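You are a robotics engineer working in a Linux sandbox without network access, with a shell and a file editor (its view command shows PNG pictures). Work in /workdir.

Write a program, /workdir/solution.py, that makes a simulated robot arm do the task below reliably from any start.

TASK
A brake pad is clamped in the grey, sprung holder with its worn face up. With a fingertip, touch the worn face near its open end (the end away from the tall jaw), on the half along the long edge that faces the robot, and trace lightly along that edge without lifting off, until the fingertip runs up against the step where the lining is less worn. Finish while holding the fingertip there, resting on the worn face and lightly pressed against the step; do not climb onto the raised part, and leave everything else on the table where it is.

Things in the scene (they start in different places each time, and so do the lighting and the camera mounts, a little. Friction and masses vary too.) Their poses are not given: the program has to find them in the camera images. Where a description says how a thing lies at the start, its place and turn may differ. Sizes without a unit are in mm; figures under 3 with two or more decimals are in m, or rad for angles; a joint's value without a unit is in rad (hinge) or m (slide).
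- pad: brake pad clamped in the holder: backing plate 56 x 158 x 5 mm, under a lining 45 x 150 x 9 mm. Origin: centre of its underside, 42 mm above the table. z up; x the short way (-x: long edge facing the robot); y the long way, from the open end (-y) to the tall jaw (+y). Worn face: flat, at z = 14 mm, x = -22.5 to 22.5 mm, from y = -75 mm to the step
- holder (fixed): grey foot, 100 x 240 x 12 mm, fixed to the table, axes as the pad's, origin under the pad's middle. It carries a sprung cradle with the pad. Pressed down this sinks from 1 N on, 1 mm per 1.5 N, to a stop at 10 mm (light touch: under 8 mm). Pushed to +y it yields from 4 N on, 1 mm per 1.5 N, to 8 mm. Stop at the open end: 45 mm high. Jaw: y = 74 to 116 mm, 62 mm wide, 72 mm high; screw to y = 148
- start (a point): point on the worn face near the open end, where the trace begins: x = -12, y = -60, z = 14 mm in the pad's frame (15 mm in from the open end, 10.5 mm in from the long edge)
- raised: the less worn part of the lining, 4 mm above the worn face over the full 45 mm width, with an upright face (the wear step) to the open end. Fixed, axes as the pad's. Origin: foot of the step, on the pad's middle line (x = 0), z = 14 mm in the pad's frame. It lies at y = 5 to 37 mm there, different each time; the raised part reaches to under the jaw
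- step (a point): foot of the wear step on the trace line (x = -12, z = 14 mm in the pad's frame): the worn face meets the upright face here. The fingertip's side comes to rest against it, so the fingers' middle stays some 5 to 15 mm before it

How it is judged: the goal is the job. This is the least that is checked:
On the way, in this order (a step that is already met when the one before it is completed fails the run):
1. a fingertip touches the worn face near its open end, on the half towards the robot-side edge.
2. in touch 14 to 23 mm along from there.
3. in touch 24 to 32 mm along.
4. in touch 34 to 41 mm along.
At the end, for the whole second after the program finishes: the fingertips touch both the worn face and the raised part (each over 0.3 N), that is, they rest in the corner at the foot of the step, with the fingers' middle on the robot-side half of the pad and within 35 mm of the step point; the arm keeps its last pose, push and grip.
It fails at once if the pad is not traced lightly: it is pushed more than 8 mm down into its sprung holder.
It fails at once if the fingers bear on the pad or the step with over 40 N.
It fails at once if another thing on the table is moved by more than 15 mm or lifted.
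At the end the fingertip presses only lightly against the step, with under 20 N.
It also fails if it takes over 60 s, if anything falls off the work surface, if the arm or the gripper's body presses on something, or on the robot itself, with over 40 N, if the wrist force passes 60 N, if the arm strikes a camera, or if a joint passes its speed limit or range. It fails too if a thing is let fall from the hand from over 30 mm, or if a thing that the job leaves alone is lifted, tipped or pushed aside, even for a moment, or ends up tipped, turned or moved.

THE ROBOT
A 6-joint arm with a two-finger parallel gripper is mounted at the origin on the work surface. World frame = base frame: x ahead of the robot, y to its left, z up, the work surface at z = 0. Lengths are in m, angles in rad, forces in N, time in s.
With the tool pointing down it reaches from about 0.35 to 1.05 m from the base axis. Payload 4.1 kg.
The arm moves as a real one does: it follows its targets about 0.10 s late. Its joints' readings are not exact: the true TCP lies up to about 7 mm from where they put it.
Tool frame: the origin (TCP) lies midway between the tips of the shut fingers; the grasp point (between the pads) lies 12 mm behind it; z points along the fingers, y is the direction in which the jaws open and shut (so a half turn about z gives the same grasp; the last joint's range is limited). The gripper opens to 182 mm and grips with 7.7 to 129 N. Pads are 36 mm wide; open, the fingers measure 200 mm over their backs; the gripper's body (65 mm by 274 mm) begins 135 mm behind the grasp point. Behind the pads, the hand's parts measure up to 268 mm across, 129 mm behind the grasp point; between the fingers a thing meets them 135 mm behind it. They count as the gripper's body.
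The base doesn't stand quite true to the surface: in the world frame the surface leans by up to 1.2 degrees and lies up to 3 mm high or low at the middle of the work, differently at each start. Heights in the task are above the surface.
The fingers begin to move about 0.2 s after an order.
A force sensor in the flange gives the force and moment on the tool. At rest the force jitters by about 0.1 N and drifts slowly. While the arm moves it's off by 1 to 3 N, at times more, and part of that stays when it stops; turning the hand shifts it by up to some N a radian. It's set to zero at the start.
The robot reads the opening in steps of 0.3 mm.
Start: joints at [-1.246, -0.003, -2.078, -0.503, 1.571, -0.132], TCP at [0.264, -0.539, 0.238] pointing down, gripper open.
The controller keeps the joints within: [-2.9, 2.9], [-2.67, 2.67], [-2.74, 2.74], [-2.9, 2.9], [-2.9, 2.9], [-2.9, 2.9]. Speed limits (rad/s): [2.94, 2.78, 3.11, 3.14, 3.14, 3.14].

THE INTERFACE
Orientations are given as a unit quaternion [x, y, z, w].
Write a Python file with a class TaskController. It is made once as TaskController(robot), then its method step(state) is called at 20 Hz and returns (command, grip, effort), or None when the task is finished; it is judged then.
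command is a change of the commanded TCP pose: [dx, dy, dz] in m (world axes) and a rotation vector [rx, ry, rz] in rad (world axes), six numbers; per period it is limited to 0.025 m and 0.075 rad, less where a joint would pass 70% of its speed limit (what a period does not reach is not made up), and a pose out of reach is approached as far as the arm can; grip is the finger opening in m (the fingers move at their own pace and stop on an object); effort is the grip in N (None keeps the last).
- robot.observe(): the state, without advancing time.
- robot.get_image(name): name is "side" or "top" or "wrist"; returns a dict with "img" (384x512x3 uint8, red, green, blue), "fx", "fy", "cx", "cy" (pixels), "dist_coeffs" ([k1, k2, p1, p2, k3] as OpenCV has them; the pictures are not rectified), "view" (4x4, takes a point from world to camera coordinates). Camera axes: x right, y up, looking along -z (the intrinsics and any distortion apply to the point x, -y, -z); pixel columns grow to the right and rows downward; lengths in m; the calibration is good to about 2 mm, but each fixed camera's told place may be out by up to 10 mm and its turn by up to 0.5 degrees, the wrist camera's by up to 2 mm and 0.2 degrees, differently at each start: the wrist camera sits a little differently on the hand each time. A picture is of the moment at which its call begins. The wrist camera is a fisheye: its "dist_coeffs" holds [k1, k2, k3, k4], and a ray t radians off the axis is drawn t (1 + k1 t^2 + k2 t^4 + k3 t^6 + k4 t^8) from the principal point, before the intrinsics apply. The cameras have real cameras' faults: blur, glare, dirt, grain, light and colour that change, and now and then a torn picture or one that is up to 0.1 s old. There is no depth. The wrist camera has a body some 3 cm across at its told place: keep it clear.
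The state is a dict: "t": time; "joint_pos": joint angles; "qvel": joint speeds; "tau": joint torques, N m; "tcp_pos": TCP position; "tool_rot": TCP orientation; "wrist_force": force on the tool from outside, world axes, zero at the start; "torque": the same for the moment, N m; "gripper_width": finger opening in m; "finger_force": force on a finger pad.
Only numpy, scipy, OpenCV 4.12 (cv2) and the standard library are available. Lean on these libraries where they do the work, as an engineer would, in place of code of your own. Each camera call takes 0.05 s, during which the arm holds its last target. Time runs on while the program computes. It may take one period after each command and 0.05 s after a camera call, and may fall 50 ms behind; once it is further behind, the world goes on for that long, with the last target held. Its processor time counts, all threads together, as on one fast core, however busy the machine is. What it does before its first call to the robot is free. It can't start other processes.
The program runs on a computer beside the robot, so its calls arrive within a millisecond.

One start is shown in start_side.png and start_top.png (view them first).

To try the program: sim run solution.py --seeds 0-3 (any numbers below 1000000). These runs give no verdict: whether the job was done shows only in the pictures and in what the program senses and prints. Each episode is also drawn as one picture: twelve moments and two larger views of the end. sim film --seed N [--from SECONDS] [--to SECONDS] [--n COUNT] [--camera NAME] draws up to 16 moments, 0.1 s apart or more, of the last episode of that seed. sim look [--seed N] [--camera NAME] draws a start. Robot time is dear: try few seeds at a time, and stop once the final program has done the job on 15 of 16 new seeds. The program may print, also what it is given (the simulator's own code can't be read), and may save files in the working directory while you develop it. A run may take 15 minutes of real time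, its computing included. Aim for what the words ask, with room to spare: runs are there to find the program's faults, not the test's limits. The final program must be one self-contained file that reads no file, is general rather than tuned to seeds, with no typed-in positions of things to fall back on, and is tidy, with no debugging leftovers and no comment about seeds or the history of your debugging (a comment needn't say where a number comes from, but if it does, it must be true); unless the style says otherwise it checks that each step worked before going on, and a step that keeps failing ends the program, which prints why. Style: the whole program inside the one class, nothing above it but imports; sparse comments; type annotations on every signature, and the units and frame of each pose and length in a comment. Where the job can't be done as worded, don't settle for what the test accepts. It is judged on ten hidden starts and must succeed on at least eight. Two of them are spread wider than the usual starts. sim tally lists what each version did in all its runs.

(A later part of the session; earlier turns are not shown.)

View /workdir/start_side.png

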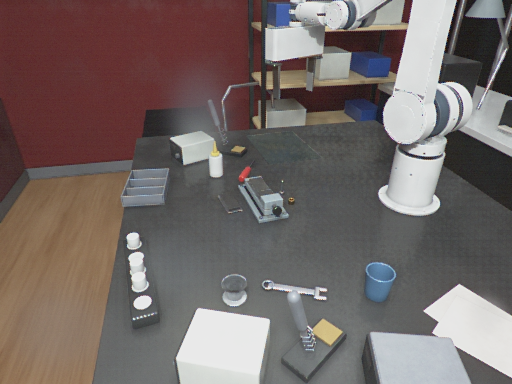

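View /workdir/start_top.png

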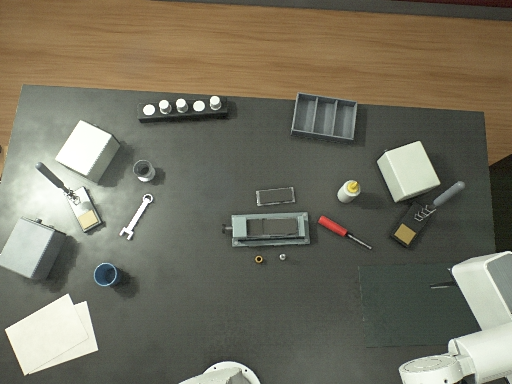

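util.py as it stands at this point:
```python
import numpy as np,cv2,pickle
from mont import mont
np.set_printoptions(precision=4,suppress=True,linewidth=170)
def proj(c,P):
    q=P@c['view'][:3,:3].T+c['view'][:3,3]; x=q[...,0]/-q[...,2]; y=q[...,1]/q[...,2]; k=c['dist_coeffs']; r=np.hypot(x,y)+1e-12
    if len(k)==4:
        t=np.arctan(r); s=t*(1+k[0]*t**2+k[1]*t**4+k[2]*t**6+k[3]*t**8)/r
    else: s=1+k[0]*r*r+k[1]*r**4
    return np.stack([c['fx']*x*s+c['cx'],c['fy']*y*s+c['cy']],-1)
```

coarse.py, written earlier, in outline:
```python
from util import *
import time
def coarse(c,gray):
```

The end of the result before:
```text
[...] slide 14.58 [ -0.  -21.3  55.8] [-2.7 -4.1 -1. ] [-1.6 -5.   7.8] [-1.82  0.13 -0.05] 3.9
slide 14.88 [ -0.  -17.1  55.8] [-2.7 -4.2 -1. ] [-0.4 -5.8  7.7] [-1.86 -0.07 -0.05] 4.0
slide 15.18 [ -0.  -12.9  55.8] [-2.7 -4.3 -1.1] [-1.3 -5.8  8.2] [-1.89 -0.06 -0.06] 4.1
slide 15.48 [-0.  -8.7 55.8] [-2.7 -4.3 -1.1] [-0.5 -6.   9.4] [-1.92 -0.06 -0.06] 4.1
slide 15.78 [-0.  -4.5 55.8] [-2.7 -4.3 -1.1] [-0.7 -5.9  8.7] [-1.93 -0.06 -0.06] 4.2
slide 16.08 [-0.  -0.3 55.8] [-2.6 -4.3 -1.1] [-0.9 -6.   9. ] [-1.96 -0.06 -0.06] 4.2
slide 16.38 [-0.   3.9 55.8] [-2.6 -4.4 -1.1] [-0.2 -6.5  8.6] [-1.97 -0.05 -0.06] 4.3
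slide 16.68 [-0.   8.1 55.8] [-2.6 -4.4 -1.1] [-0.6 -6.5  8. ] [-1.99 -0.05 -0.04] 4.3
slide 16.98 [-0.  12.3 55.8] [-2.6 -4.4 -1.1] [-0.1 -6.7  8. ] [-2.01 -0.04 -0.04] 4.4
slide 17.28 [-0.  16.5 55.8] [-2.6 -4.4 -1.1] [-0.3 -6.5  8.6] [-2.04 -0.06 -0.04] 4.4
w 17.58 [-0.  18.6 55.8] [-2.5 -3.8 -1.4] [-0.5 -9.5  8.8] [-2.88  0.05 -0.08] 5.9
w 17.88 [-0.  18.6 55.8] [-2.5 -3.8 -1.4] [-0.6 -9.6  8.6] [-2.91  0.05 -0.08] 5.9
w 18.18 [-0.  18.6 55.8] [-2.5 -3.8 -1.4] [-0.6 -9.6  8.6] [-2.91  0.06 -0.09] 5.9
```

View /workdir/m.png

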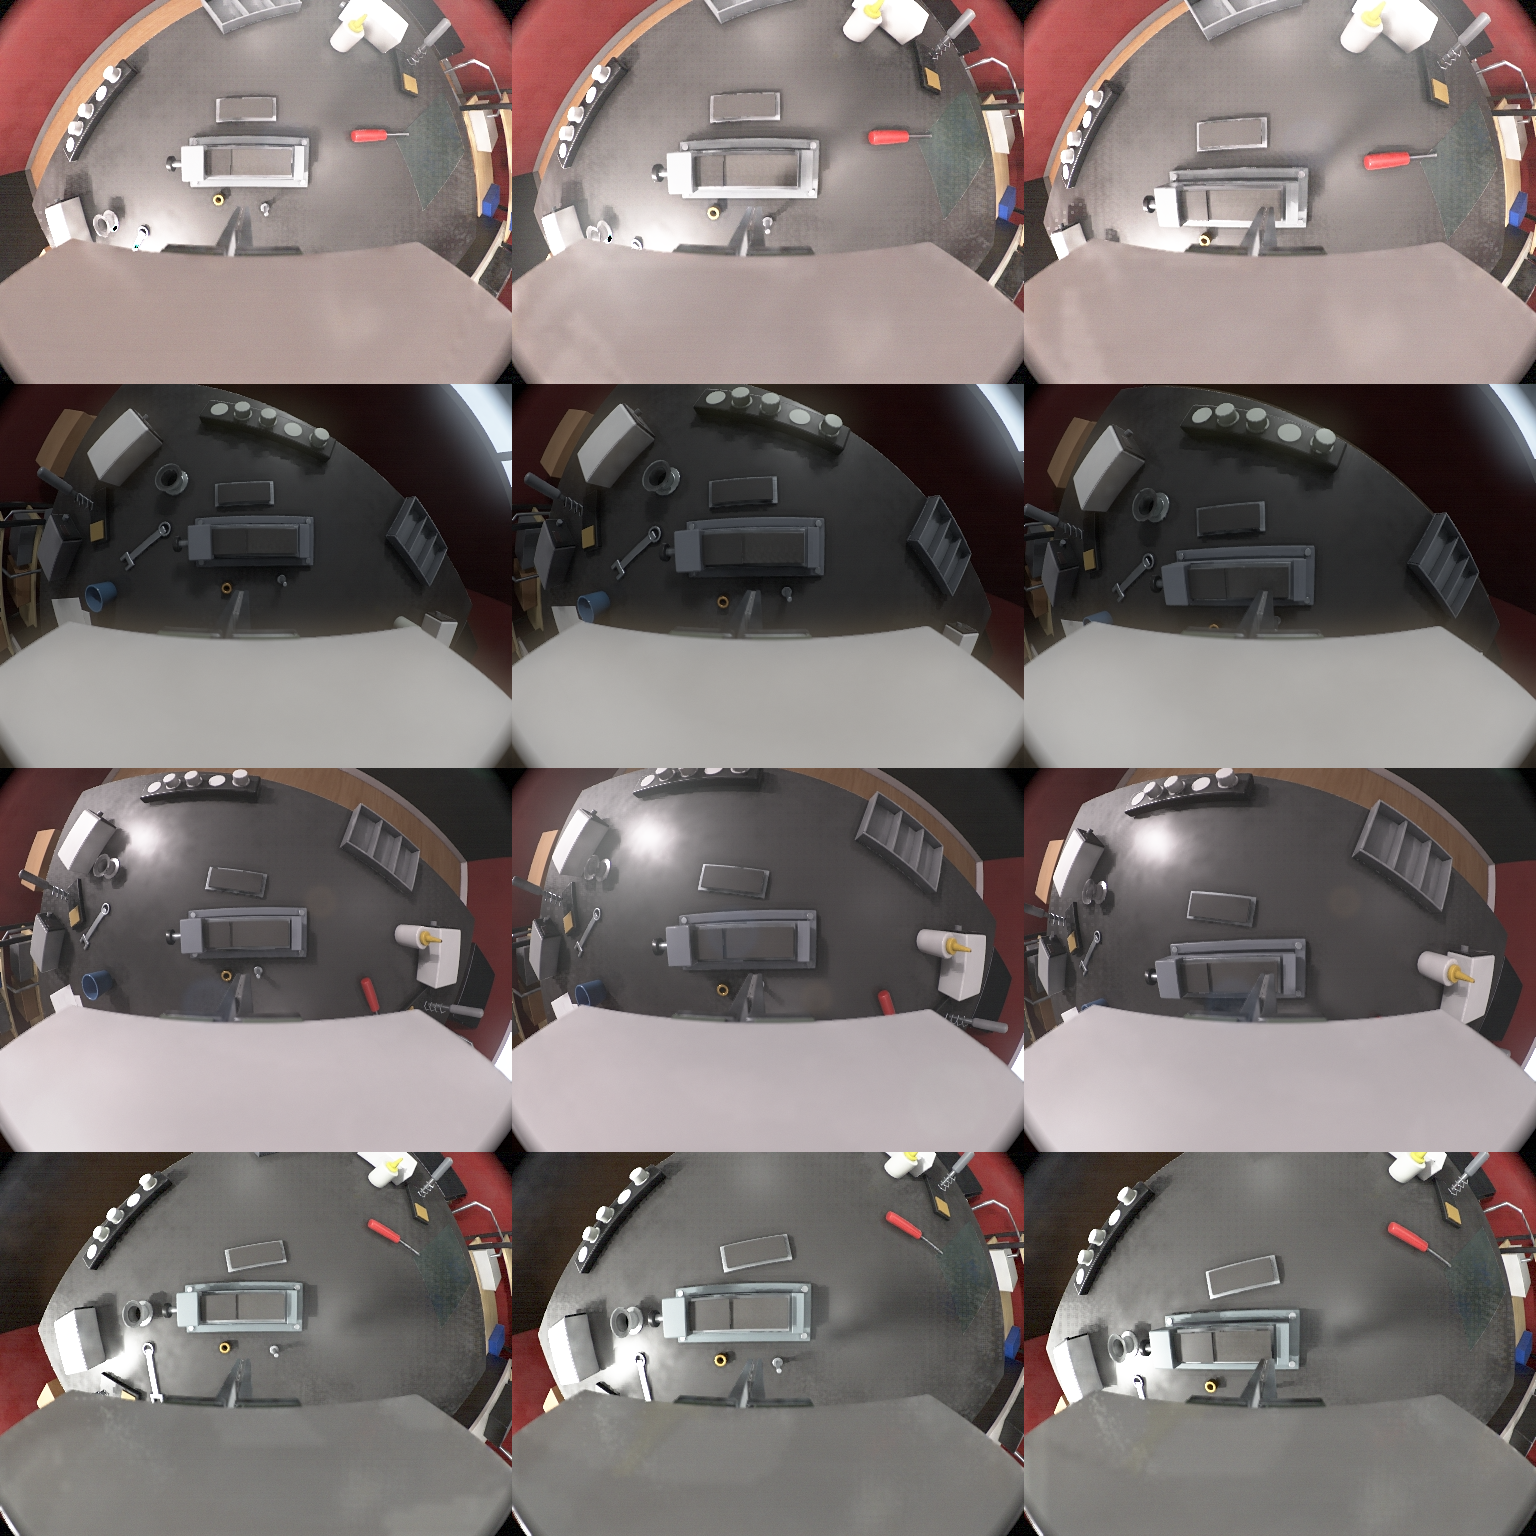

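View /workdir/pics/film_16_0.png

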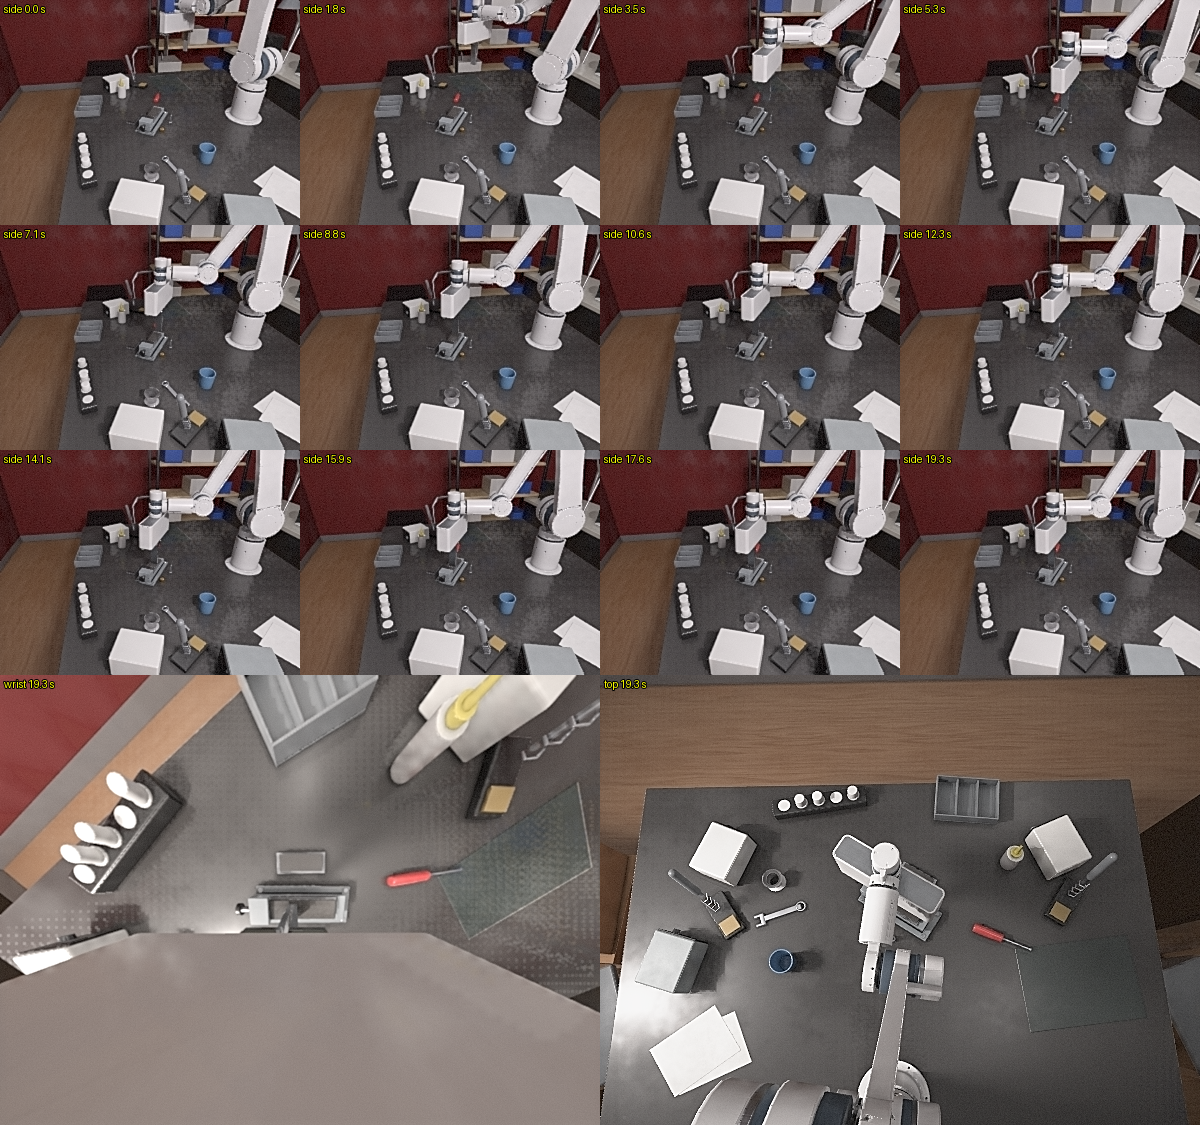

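```bash
cd /workdir; cat > solution.py <<'E'
from collections.abc import Generator, Iterator
from typing import Any

import cv2
import numpy as np
from scipy.spatial.transform import Rotation


class TaskController:
    """Finds the brake pad by its edges, then traces it by touch up to the wear step.

    Units are m, rad, N and s. The holder frame has the pad's axes and its origin on the
    table under the pad's middle. A holder pose is [x, y, z, yaw] in the world frame.
    """

    # Level rectangles, holder frame, m: half width, y from, y to, z; +1 bright, -1 dark.
    OUTLINES = (
        (0.050, -0.120, 0.120, 0.012, 1),  # foot
        (0.0225, -0.075, 0.074, 0.056, -1),  # lining
        (0.031, 0.074, 0.116, 0.072, 1),  # jaw
    )
    START = np.array([-0.012, -0.060, 0.056])  # m, holder frame
    # TCP positions from which the fingers do not hide the holder; m, holder frame.
    VIEWPOINTS = (
        (-0.075, 0.010, 0.130),
        (-0.065, -0.030, 0.105),
        (-0.110, -0.060, 0.130),
        (-0.080, 0.060, 0.150),
    )
    FRICTION_SPAN = (-0.045, -0.015)  # m, holder y of the TCP: sliding, short of any step
    STEP_SPAN = (-0.012, 0.046)  # m, holder y of the TCP when pressed against the step
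    TRAVEL_HEIGHT = 0.25  # m, world z of the TCP
    HOVER = 0.018  # m above the worn face
    HEIGHT_TOLERANCE = 0.007  # m, between the face's height as seen and as felt
    TOUCH_FORCE = 1.2  # N
    TRACE_FORCE = 4.0  # N; sinks the cradle by 0.002 m
    MAX_DOWN_FORCE = 10.0  # N; sinks the cradle by 0.006 m
    STEP_FORCE = 4.0  # N, on top of the sliding friction
    MAX_DRAG = 14.0  # N
    GRIP_FORCE = 30.0  # N
    SENSOR_LEVER = 0.28  # m along tool z, from the force sensor to the fingertips
    MIN_MATCH = 0.55
    PERIOD = 0.05  # s

    def __init__(self, robot: Any) -> None:
        self.robot = robot
        self.state = robot.observe()
        self.target_pos = np.array(self.state["tcp_pos"])  # m, world frame
        self.target_rot = Rotation.from_quat(self.state["tool_rot"])  # tool to world
        self.origin = np.zeros(3)  # holder's origin; m, world frame
        self.axes = Rotation.identity()  # holder to world
        self.bias = np.zeros(6)  # wrench at no load; N and N m, world axes
        self.commands = self._run()

    def step(self, state: dict[str, Any]) -> tuple[np.ndarray, float, float] | None:
        self.state = state
        try:
            command = next(self.commands, None)  # m and rad, world axes
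        except RuntimeError as failure:
            print(f"Giving up: {failure}")
            return None
        if command is None:
            return None
        self.target_pos = self.target_pos + command[:3]
        self.target_rot = Rotation.from_rotvec(command[3:]) * self.target_rot
        return command, 0.0, self.GRIP_FORCE

    def _run(self) -> Iterator[np.ndarray]:
        yield from self._shut_fingers()
        yield from self._find_holder()
        try:
            yield from self._touch_and_trace()
        except RuntimeError as failure:
            print(f"Starting over: {failure}")
            yield from self._move(self._tip() + [0.0, -0.008, 0.045], 0.04)
            if not (yield from self._measure_holder()):
                raise RuntimeError("the wrist camera lost the holder") from failure
            yield from self._touch_and_trace()

    # Steps of the job

    def _shut_fingers(self) -> Iterator[np.ndarray]:
        for _ in range(80):
            if self.state["gripper_width"] < 0.002:  # m
                return
            yield np.zeros(6)
        raise RuntimeError("the fingers do not shut")

    def _find_holder(self) -> Iterator[np.ndarray]:
        for pose in self._survey():
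            self._set_holder(pose)
            yield from self._move(np.append(self._tip()[:2], self.TRAVEL_HEIGHT), 0.15)
            yield from self._move(np.append(self.VIEWPOINTS[0][:2], self.TRAVEL_HEIGHT), 0.25)
            if (yield from self._measure_holder()):
                return
        raise RuntimeError("the wrist camera confirms none of the places seen from the top")

    def _measure_holder(self) -> Generator[np.ndarray, None, bool]:
        """Looks with the wrist camera until two viewpoints agree on the holder pose."""
        tolerance = np.array([0.004, 0.004, 0.007, 0.03])  # m, m, m, rad; world frame
        poses = []
        for viewpoint in self.VIEWPOINTS:
            yield from self._move(np.array(viewpoint), 0.12)
            yield from self._wait(0.5)
            score, pose = self._inspect()
            if score < self.MIN_MATCH:
                continue
            for earlier in poses:
                if np.all(np.abs(pose - earlier) < tolerance):
                    self._set_holder((pose + earlier) / 2)
                    return True
            poses.append(pose)
        return False

    def _touch_and_trace(self) -> Iterator[np.ndarray]:
        yield from self._touch()
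        friction = yield from self._trace()
        yield from self._seat(friction)

    def _touch(self) -> Iterator[np.ndarray]:
        yield from self._move(self.START + [0.0, 0.0, 2 * self.HOVER], 0.08)
        yield from self._move(self.START + [0.0, 0.0, self.HOVER], 0.03)
        yield from self._wait(0.4)
        self.bias = yield from self._mean_wrench()
        pressed = 0
        for _ in range(200):
            down, _ = self._loads(self._wrench())
            gap = self._tip()[2] - self.START[2]  # m, holder z
            pressed = pressed + 1 if down > self.TOUCH_FORCE else 0
            if pressed >= 4 or gap < -self.HEIGHT_TOLERANCE:
                break
            yield self._glide(2.0 * (self.START[1] - self._tip()[1]), -0.005)
        if pressed < 4 or abs(gap) > self.HEIGHT_TOLERANCE:
            raise RuntimeError("the worn face is not felt where it was seen")
        for _ in range(12):
            yield self._glide(0.0, self._pressing_speed())

    def _trace(self) -> Generator[np.ndarray, None, float]:
        """Slides until the drag outgrows friction; returns the coefficient of friction."""
        sliding = []
        friction = None
        lifted = blocked = 0
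        for tick in range(400):
            down, drag = self._loads(self._wrench())
            along = self._tip()[1]  # m, holder y
            lifted = lifted + 1 if down < self.TOUCH_FORCE / 2 else 0
            if lifted >= 6:
                raise RuntimeError("the fingertip lost the worn face")
            if drag > self.MAX_DRAG:
                raise RuntimeError("the fingertip snagged")
            if along > self.STEP_SPAN[1]:
                break
            if self.FRICTION_SPAN[0] < along < self.FRICTION_SPAN[1]:
                sliding.append((down, drag))
                mean_down, mean_drag = np.mean(sliding, axis=0)
                friction = mean_drag / mean_down
            speed = min(0.003 + 0.0002 * tick, 0.010)  # m/s, holder y
            if friction is not None and along > self.STEP_SPAN[0]:
                blocked = blocked + 1 if drag - friction * down > self.STEP_FORCE / 2 else 0
                if blocked >= 4:
                    return friction
                if blocked:
                    speed /= 3
            yield self._glide(speed, self._pressing_speed())
        raise RuntimeError("no step was felt")

    def _seat(self, friction: float) -> Iterator[np.ndarray]:
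        """Trims the push until, at rest, both the face and the step bear a light load."""
        for _ in range(6):
            yield from self._wait(0.3)
            down, drag = self._loads((yield from self._mean_wrench()))
            push = drag - friction * down
            if down > self.MAX_DOWN_FORCE or drag > self.MAX_DRAG:
                break
            if abs(self._tip()[0] - self.START[0]) > 0.006:  # m, holder x
                raise RuntimeError("the fingertip left the trace line")
            lack = np.maximum([self.STEP_FORCE - push, self.TRACE_FORCE - down], 0.0)
            if lack.max() < 1.0:
                print(f"Resting at the step: {down:.1f} N down, {push:.1f} N against it")
                return
            nudge = lack * 0.0006  # m, holder +y and -z; a little under the springs' give
            for _ in range(8):
                yield self._shift(np.array([0.0, nudge[0], -nudge[1]]) / 8)
        raise RuntimeError("the fingertip does not settle against the step")

    # Motion and touch

    def _set_holder(self, pose: np.ndarray) -> None:
        self.origin = pose[:3]
        self.axes = Rotation.from_euler("z", pose[3])

    def _tip(self) -> np.ndarray:
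        """Measured TCP position; m, holder frame."""
        return self.axes.inv().apply(self.state["tcp_pos"] - self.origin)

    def _move(self, goal: np.ndarray, speed: float) -> Iterator[np.ndarray]:
        """Goes to goal (m, holder frame) at a mean speed in m/s, pointing down, x as the pad's."""
        shift = self.origin + self.axes.apply(goal) - self.target_pos  # m, world axes
        turn = (self.axes * Rotation.from_euler("x", np.pi) * self.target_rot.inv()).as_rotvec()
        duration = max(np.linalg.norm(shift) / speed, np.linalg.norm(turn) / 0.6, 0.3)
        phase = np.linspace(0.0, 1.0, int(duration / self.PERIOD) + 2)
        for share in np.diff(phase**2 * (3 - 2 * phase)):
            yield share * np.append(shift, turn)
        for _ in range(30):
            if np.linalg.norm(self._tip() - goal) < 0.008:  # m
                return
            yield np.zeros(6)
        raise RuntimeError("the arm does not reach its target")

    def _wait(self, seconds: float) -> Iterator[np.ndarray]:
        for _ in range(round(seconds / self.PERIOD)):
            yield np.zeros(6)

    def _shift(self, offset: np.ndarray) -> np.ndarray:
        """Command that moves the TCP by offset (m, holder axes)."""
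        return np.append(self.axes.apply(offset), np.zeros(3))

    def _glide(self, along: float, up: float) -> np.ndarray:
        """Command for speeds in holder y and z (m/s) that also steers onto the trace line."""
        across = 1.5 * (self.START[0] - self._tip()[0])  # m/s, holder x
        return self._shift(np.array([across, along, up]) * self.PERIOD)

    def _pressing_speed(self) -> float:
        """Speed in holder z (m/s) that brings the load on the face to TRACE_FORCE."""
        down, _ = self._loads(self._wrench())
        if down > self.MAX_DOWN_FORCE:
            raise RuntimeError("the fingertip presses too hard")
        return float(np.clip(0.0012 * (down - self.TRACE_FORCE), -0.005, 0.008))

    def _wrench(self) -> np.ndarray:
        return np.append(self.state["wrist_force"], self.state["torque"])

    def _mean_wrench(self) -> Generator[np.ndarray, None, np.ndarray]:
        samples = []
        for _ in range(6):
            yield np.zeros(6)
            samples.append(self._wrench())
        return np.mean(samples, axis=0)

    def _loads(self, wrench: np.ndarray) -> tuple[float, float]:
        """The fingertips' push along holder -z and +y, N; the latter from the quieter moment."""
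        load = wrench - self.bias
        return load[2], -self.axes.inv().apply(load[3:])[0] / self.SENSOR_LEVER

    # Vision

    def _survey(self) -> list[np.ndarray]:
        """Likely holder poses in the top camera's view, best first."""
        centre = np.array([0.6, 0.0])  # m, world frame: the searched square, ahead of the robot
        yaws = np.radians(np.arange(-87, 88, 3))  # the pad's -x edge faces the robot
        for _ in range(3):
            camera, grey = self._picture("top")
            poses = []
            for score, pose in self._match(camera, grey, centre, 0.0, yaws, 0.003, 0.42):
                in_reach = 0.35 < np.linalg.norm(pose[:2]) < 0.95  # m from the base axis
                is_new = all(np.linalg.norm(pose[:2] - p[:2]) > 0.03 for p in poses)  # m
                if score > self.MIN_MATCH and in_reach and is_new:
                    poses.append(pose)
            if poses:
                return poses[:3]
        raise RuntimeError("the top camera does not show the holder")

    def _inspect(self) -> tuple[float, np.ndarray]:
        """Best score and holder pose near the present estimate, from the wrist camera."""
        camera, grey = self._picture("wrist")
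        yaws = self.axes.as_rotvec()[2] + np.radians(np.arange(-9, 10, 1.5))
        _, rough = self._match(camera, grey, self.origin[:2], 0.0, yaws, 0.0025, 0.04)[0]
        yaws = rough[3] + np.radians(np.arange(-2, 2.1, 0.5))
        fits = [
            self._match(camera, grey, rough[:2], height, yaws, 0.001, 0.008)[0]
            for height in np.linspace(-0.014, 0.014, 15)  # m, world z
        ]
        return max(fits, key=lambda fit: fit[0])

    def _picture(self, name: str) -> tuple[dict[str, Any], np.ndarray]:
        """Calibration and grey image; the median of several drops grain and torn frames."""
        shots = [self.robot.get_image(name) for _ in range(5)]
        greys = [cv2.cvtColor(shot["img"], cv2.COLOR_RGB2GRAY) for shot in shots]
        return shots[-1], np.median(greys, axis=0).astype(np.float32)

    def _match(
        self,
        camera: dict[str, Any],
        grey: np.ndarray,
        centre: np.ndarray,
        height: float,
        yaws: np.ndarray,
        cell: float,
        reach: float,
    ) -> list[tuple[float, np.ndarray]]:
        """The best score and holder pose for each yaw (rad, world frame), best first.

        The origin is sought at height, within reach of centre, in steps of cell (m, world frame).
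        """
        margin = round(0.13 / cell)  # 0.13 m takes in half the holder's length
        half = round(reach / cell) + margin
        size = 2 * half + 1
        plans = np.dstack([
            self._plan_view(camera, grey, np.append(centre, height + outline[3]), cell, size)
            for outline in self.OUTLINES
        ])
        plans = cv2.GaussianBlur(np.log(plans + 10.0), (0, 0), 0.8)
        fits = []
        for yaw in yaws:
            turn = cv2.getRotationMatrix2D((half, half), np.degrees(yaw), 1.0)
            aligned = cv2.warpAffine(plans, turn, (size, size), borderMode=cv2.BORDER_REPLICATE)
            scores = self._edge_scores(aligned, cell, margin)
            _, score, _, peak = cv2.minMaxLoc(scores)
            offset = (np.array(peak) + margin - half) * cell  # m, holder axes
            fits.append((score, np.append(centre + turn[:, :2].T @ offset, [height, yaw])))
        return sorted(fits, key=lambda fit: -fit[0])

    def _edge_scores(self, plans: np.ndarray, cell: float, margin: int) -> np.ndarray:
        """How clearly (0 to 1) the outlines show, for each origin inside margin (cells)."""
        size = len(plans) - 2 * margin
        edges = []
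        for plan, (half_width, near, far, _, shade) in zip(cv2.split(plans), self.OUTLINES):
            length, width = int((far - near) / cell) | 1, int(2 * half_width / cell) | 1
            slope_x = cv2.blur(cv2.Sobel(plan, -1, 1, 0, scale=shade / 8), (1, length))
            slope_y = cv2.blur(cv2.Sobel(plan, -1, 0, 1, scale=shade / 8), (width, 1))
            for slope, inward, x, y in (
                (slope_x, 1, -half_width, (near + far) / 2),
                (slope_x, -1, half_width, (near + far) / 2),
                (slope_y, 1, 0.0, near),
                (slope_y, -1, 0.0, far),
            ):
                row, column = margin + round(y / cell), margin + round(x / cell)
                contrast = inward * slope[row:row + size, column:column + size]
                # Shadow or glare can reverse an edge, which then counts half.
                edges.append(np.maximum(contrast, -contrast / 2) / (np.abs(contrast) + 0.025))
        return np.mean(edges, axis=0)

    @staticmethod
    def _plan_view(
        camera: dict[str, Any], grey: np.ndarray, centre: np.ndarray, cell: float, size: int
    ) -> np.ndarray:
        """The level plane about centre (m, world frame): x by column, y by row, cell m apart."""
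        offset = cell * (size - 1) / 2
        corner = np.append(centre - [offset, offset, 0.0], 1.0)
        plan_to_world = np.column_stack([[cell, 0, 0, 0], [0, cell, 0, 0], corner])
        ray_to_plan = np.linalg.inv(np.diag([1, -1, -1]) @ camera["view"][:3] @ plan_to_world)
        intrinsics = np.array(
            [[camera["fx"], 0, camera["cx"]], [0, camera["fy"], camera["cy"]], [0, 0, 1]]
        )
        lens = cv2.fisheye if len(camera["dist_coeffs"]) == 4 else cv2
        columns, rows = lens.initUndistortRectifyMap(
            intrinsics, camera["dist_coeffs"], ray_to_plan, np.eye(3), (size, size), cv2.CV_32FC1
        )
        return cv2.remap(grey, columns, rows, cv2.INTER_LINEAR, borderMode=cv2.BORDER_REPLICATE)
E
cat > off.py <<'E'
from util import *
from coarse import draw
from solution import TaskController as T
import time
class Rb:
    def observe(s): return {'tcp_pos':np.zeros(3),'tool_rot':[0,0,0,1]}
    i=0
    def get_image(s,n): s.i+=1; return s.im[s.i%len(s.im)]
r=Rb();c=T(r)
if __name__=='__main__':
  for s in range(13):
    r.im=pickle.load(open(f'd/s{s}.pkl','rb'))['top'];t=time.process_time()
    f=c._match(*c._picture('top'),np.array([.6,0]),0,np.radians(np.arange(-87,88,3)),.003,.42)
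    print(s,round(f[0][0],3),f[0][1],next((round(a,3),p) for a,p in f if np.linalg.norm(p[:2]-f[0][1][:2])>.03),round(time.process_time()-t,2))
  o=[]
  for s in (0,1,2,8,9,10,11):
    d=pickle.load(open(f'd/w{s}.pkl','rb'));b=d['b']
    for k,(st,v) in enumerate(d['v']):
        r.im=v;c._set_holder(np.array([b[1],b[2],0,b[3]]));t=time.process_time();sc,p=c._inspect();t=time.process_time()-t
        rel=c.axes.inv().apply(p[:3]-c.origin)*1e3
        fs=[]
        for dx in ((.1,0),(.2,.2),(0,-.2),(.3,-.1)):
            c._set_holder(np.array([b[1]+dx[0],b[2]+dx[1],0,b[3]]));fs.append(c._inspect()[0])
        print(s,k,round(sc,3),rel.round(1),np.degrees(p[3]).round(1),round(t,2),np.round(fs,2))
        if k==1:
            im=cv2.resize(v[0]['img'][115:225,130:330,::-1],None,fx=4,fy=4,interpolation=cv2.INTER_CUBIC);draw(im,v[0],p,T.OUTLINES,4,(130,115));o.append(im)
  cv2.imwrite('m.png',mont(o,2))
E
python3 off.py
```

View /workdir/m.png

```text
0 0.739 [ 0.5429 -0.0273  0.     -0.576 ] (0.606, array([0.8791, 0.1748, 0.    , 0.1571])) 0.56
1 0.783 [0.6314 0.1255 0.     0.5236] (0.589, array([ 0.8856, -0.2134,  0.    , -0.5236])) 0.57
2 0.766 [ 0.528   0.0569  0.     -0.4712] (0.636, array([ 0.8535,  0.1816,  0.    , -0.1571])) 0.54
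3 0.77 [0.4438 0.0228 0.     0.1047] (0.606, array([ 0.59  , -0.4495,  0.    , -1.0996])) 0.53
4 0.777 [ 0.5333  0.0475  0.     -0.4712] (0.662, array([ 0.5834, -0.4533,  0.    , -0.733 ])) 0.53
5 0.727 [ 0.6343  0.0467  0.     -0.2618] (0.643, array([ 0.5875, -0.4492,  0.    , -0.6807])) 0.54
6 0.762 [ 0.5128  0.0604  0.     -0.1047] (0.663, array([0.8807, 0.2279, 0.    , 0.5236])) 0.58
7 0.786 [ 0.4869  0.021   0.     -0.3142] (0.612, array([0.8727, 0.1745, 0.    , 0.2094])) 0.65
8 0.797 [0.4323 0.2024 0.     0.3665] (0.616, array([0.8956, 0.2278, 0.    , 0.576 ])) 0.64
9 0.799 [ 0.5781 -0.0103  0.      0.3142] (0.568, array([0.883 , 0.1202, 0.    , 0.1047])) 0.58
10 0.754 [ 0.6856  0.0079  0.     -0.4189] (0.66, array([ 0.8464,  0.1347,  0.    , -0.2094])) 0.66
11 0.591 [ 0.4948  0.0969  0.     -0.576 ] (0.475, array([0.8708, 0.1763, 0.    , 0.3142])) 0.63
12 0.774 [ 0.551   0.0744  0.     -0.4189] (0.675, array([ 0.6035, -0.431 ,  0.    , -0.733 ])) 0.6
0 0 0.683 [-0.5 -2.   8. ] -33.0 0.39 [0.32 0.26 0.35 0.17]
0 1 0.704 [-0.5 -3.   8. ] -33.0 0.48 [0.31 0.26 0.37 0.19]
0 2 0.628 [-0.4 -2.9  6. ] -33.0 0.39 [0.29 0.32 0.35 0.15]
1 0 0.737 [  8.5 -14.5   2. ] 30.5 0.45 [0.36 0.29 0.23 0.38]
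1 1 0.724 [  7.5 -13.5   2. ] 30.0 0.42 [0.33 0.25 0.31 0.35]
1 2 0.704 [  8.5 -14.5   2. ] 30.5 0.52 [0.41 0.28 0.35 0.41]
2 0 0.59 [-7.6 -3.3  2. ] -28.0 0.46 [0.25 0.24 0.26 0.19]
2 1 0.619 [-7.6 -3.3  2. ] -28.5 0.43 [0.26 0.25 0.32 0.23]
2 2 0.515 [-6.6 -4.3  2. ] -28.0 0.46 [0.23 0.23 0.3  0.22]
8 0 0.687 [2.3 7.6 4. ] 20.0 0.4 [0.32 0.35 0.27 0.13]
8 1 0.656 [2.3 7.1 2. ] 20.0 0.42 [0.35 0.29 0.28 0.1 ]
8 2 0.67 [3.3 7.6 2. ] 20.0 0.37 [0.37 0.31 0.3  0.14]
9 0 0.615 [-7.5 -0.5  4. ] 18.5 0.39 [0.28 0.29 0.27 0.23]
9 1 0.623 [-7.5  0.5  2. ] 18.5 0.42 [0.28 0.27 0.29 0.19]
9 2 0.625 [-7.5 -0.   2. ] 18.5 0.47 [0.34 0.29 0.39 0.23]
10 0 0.659 [5.  6.5 4. ] -24.5 0.39 [0.39 0.39 0.21 0.15]
10 1 0.675 [5. 7. 2.] -24.5 0.44 [0.36 0.39 0.25 0.15]
10 2 0.614 [6. 8. 2.] -24.5 0.4 [0.38 0.38 0.27 0.18]
11 0 0.667 [11.5  9.   0. ] -32.0 0.44 [0.34 0.32 0.28 0.32]
11 1 0.666 [12.  9.  0.] -32.5 0.42 [0.34 0.28 0.29 0.32]
11 2 0.654 [13.5  8.   0. ] -32.5 0.42 [0.39 0.33 0.36 0.33]
```

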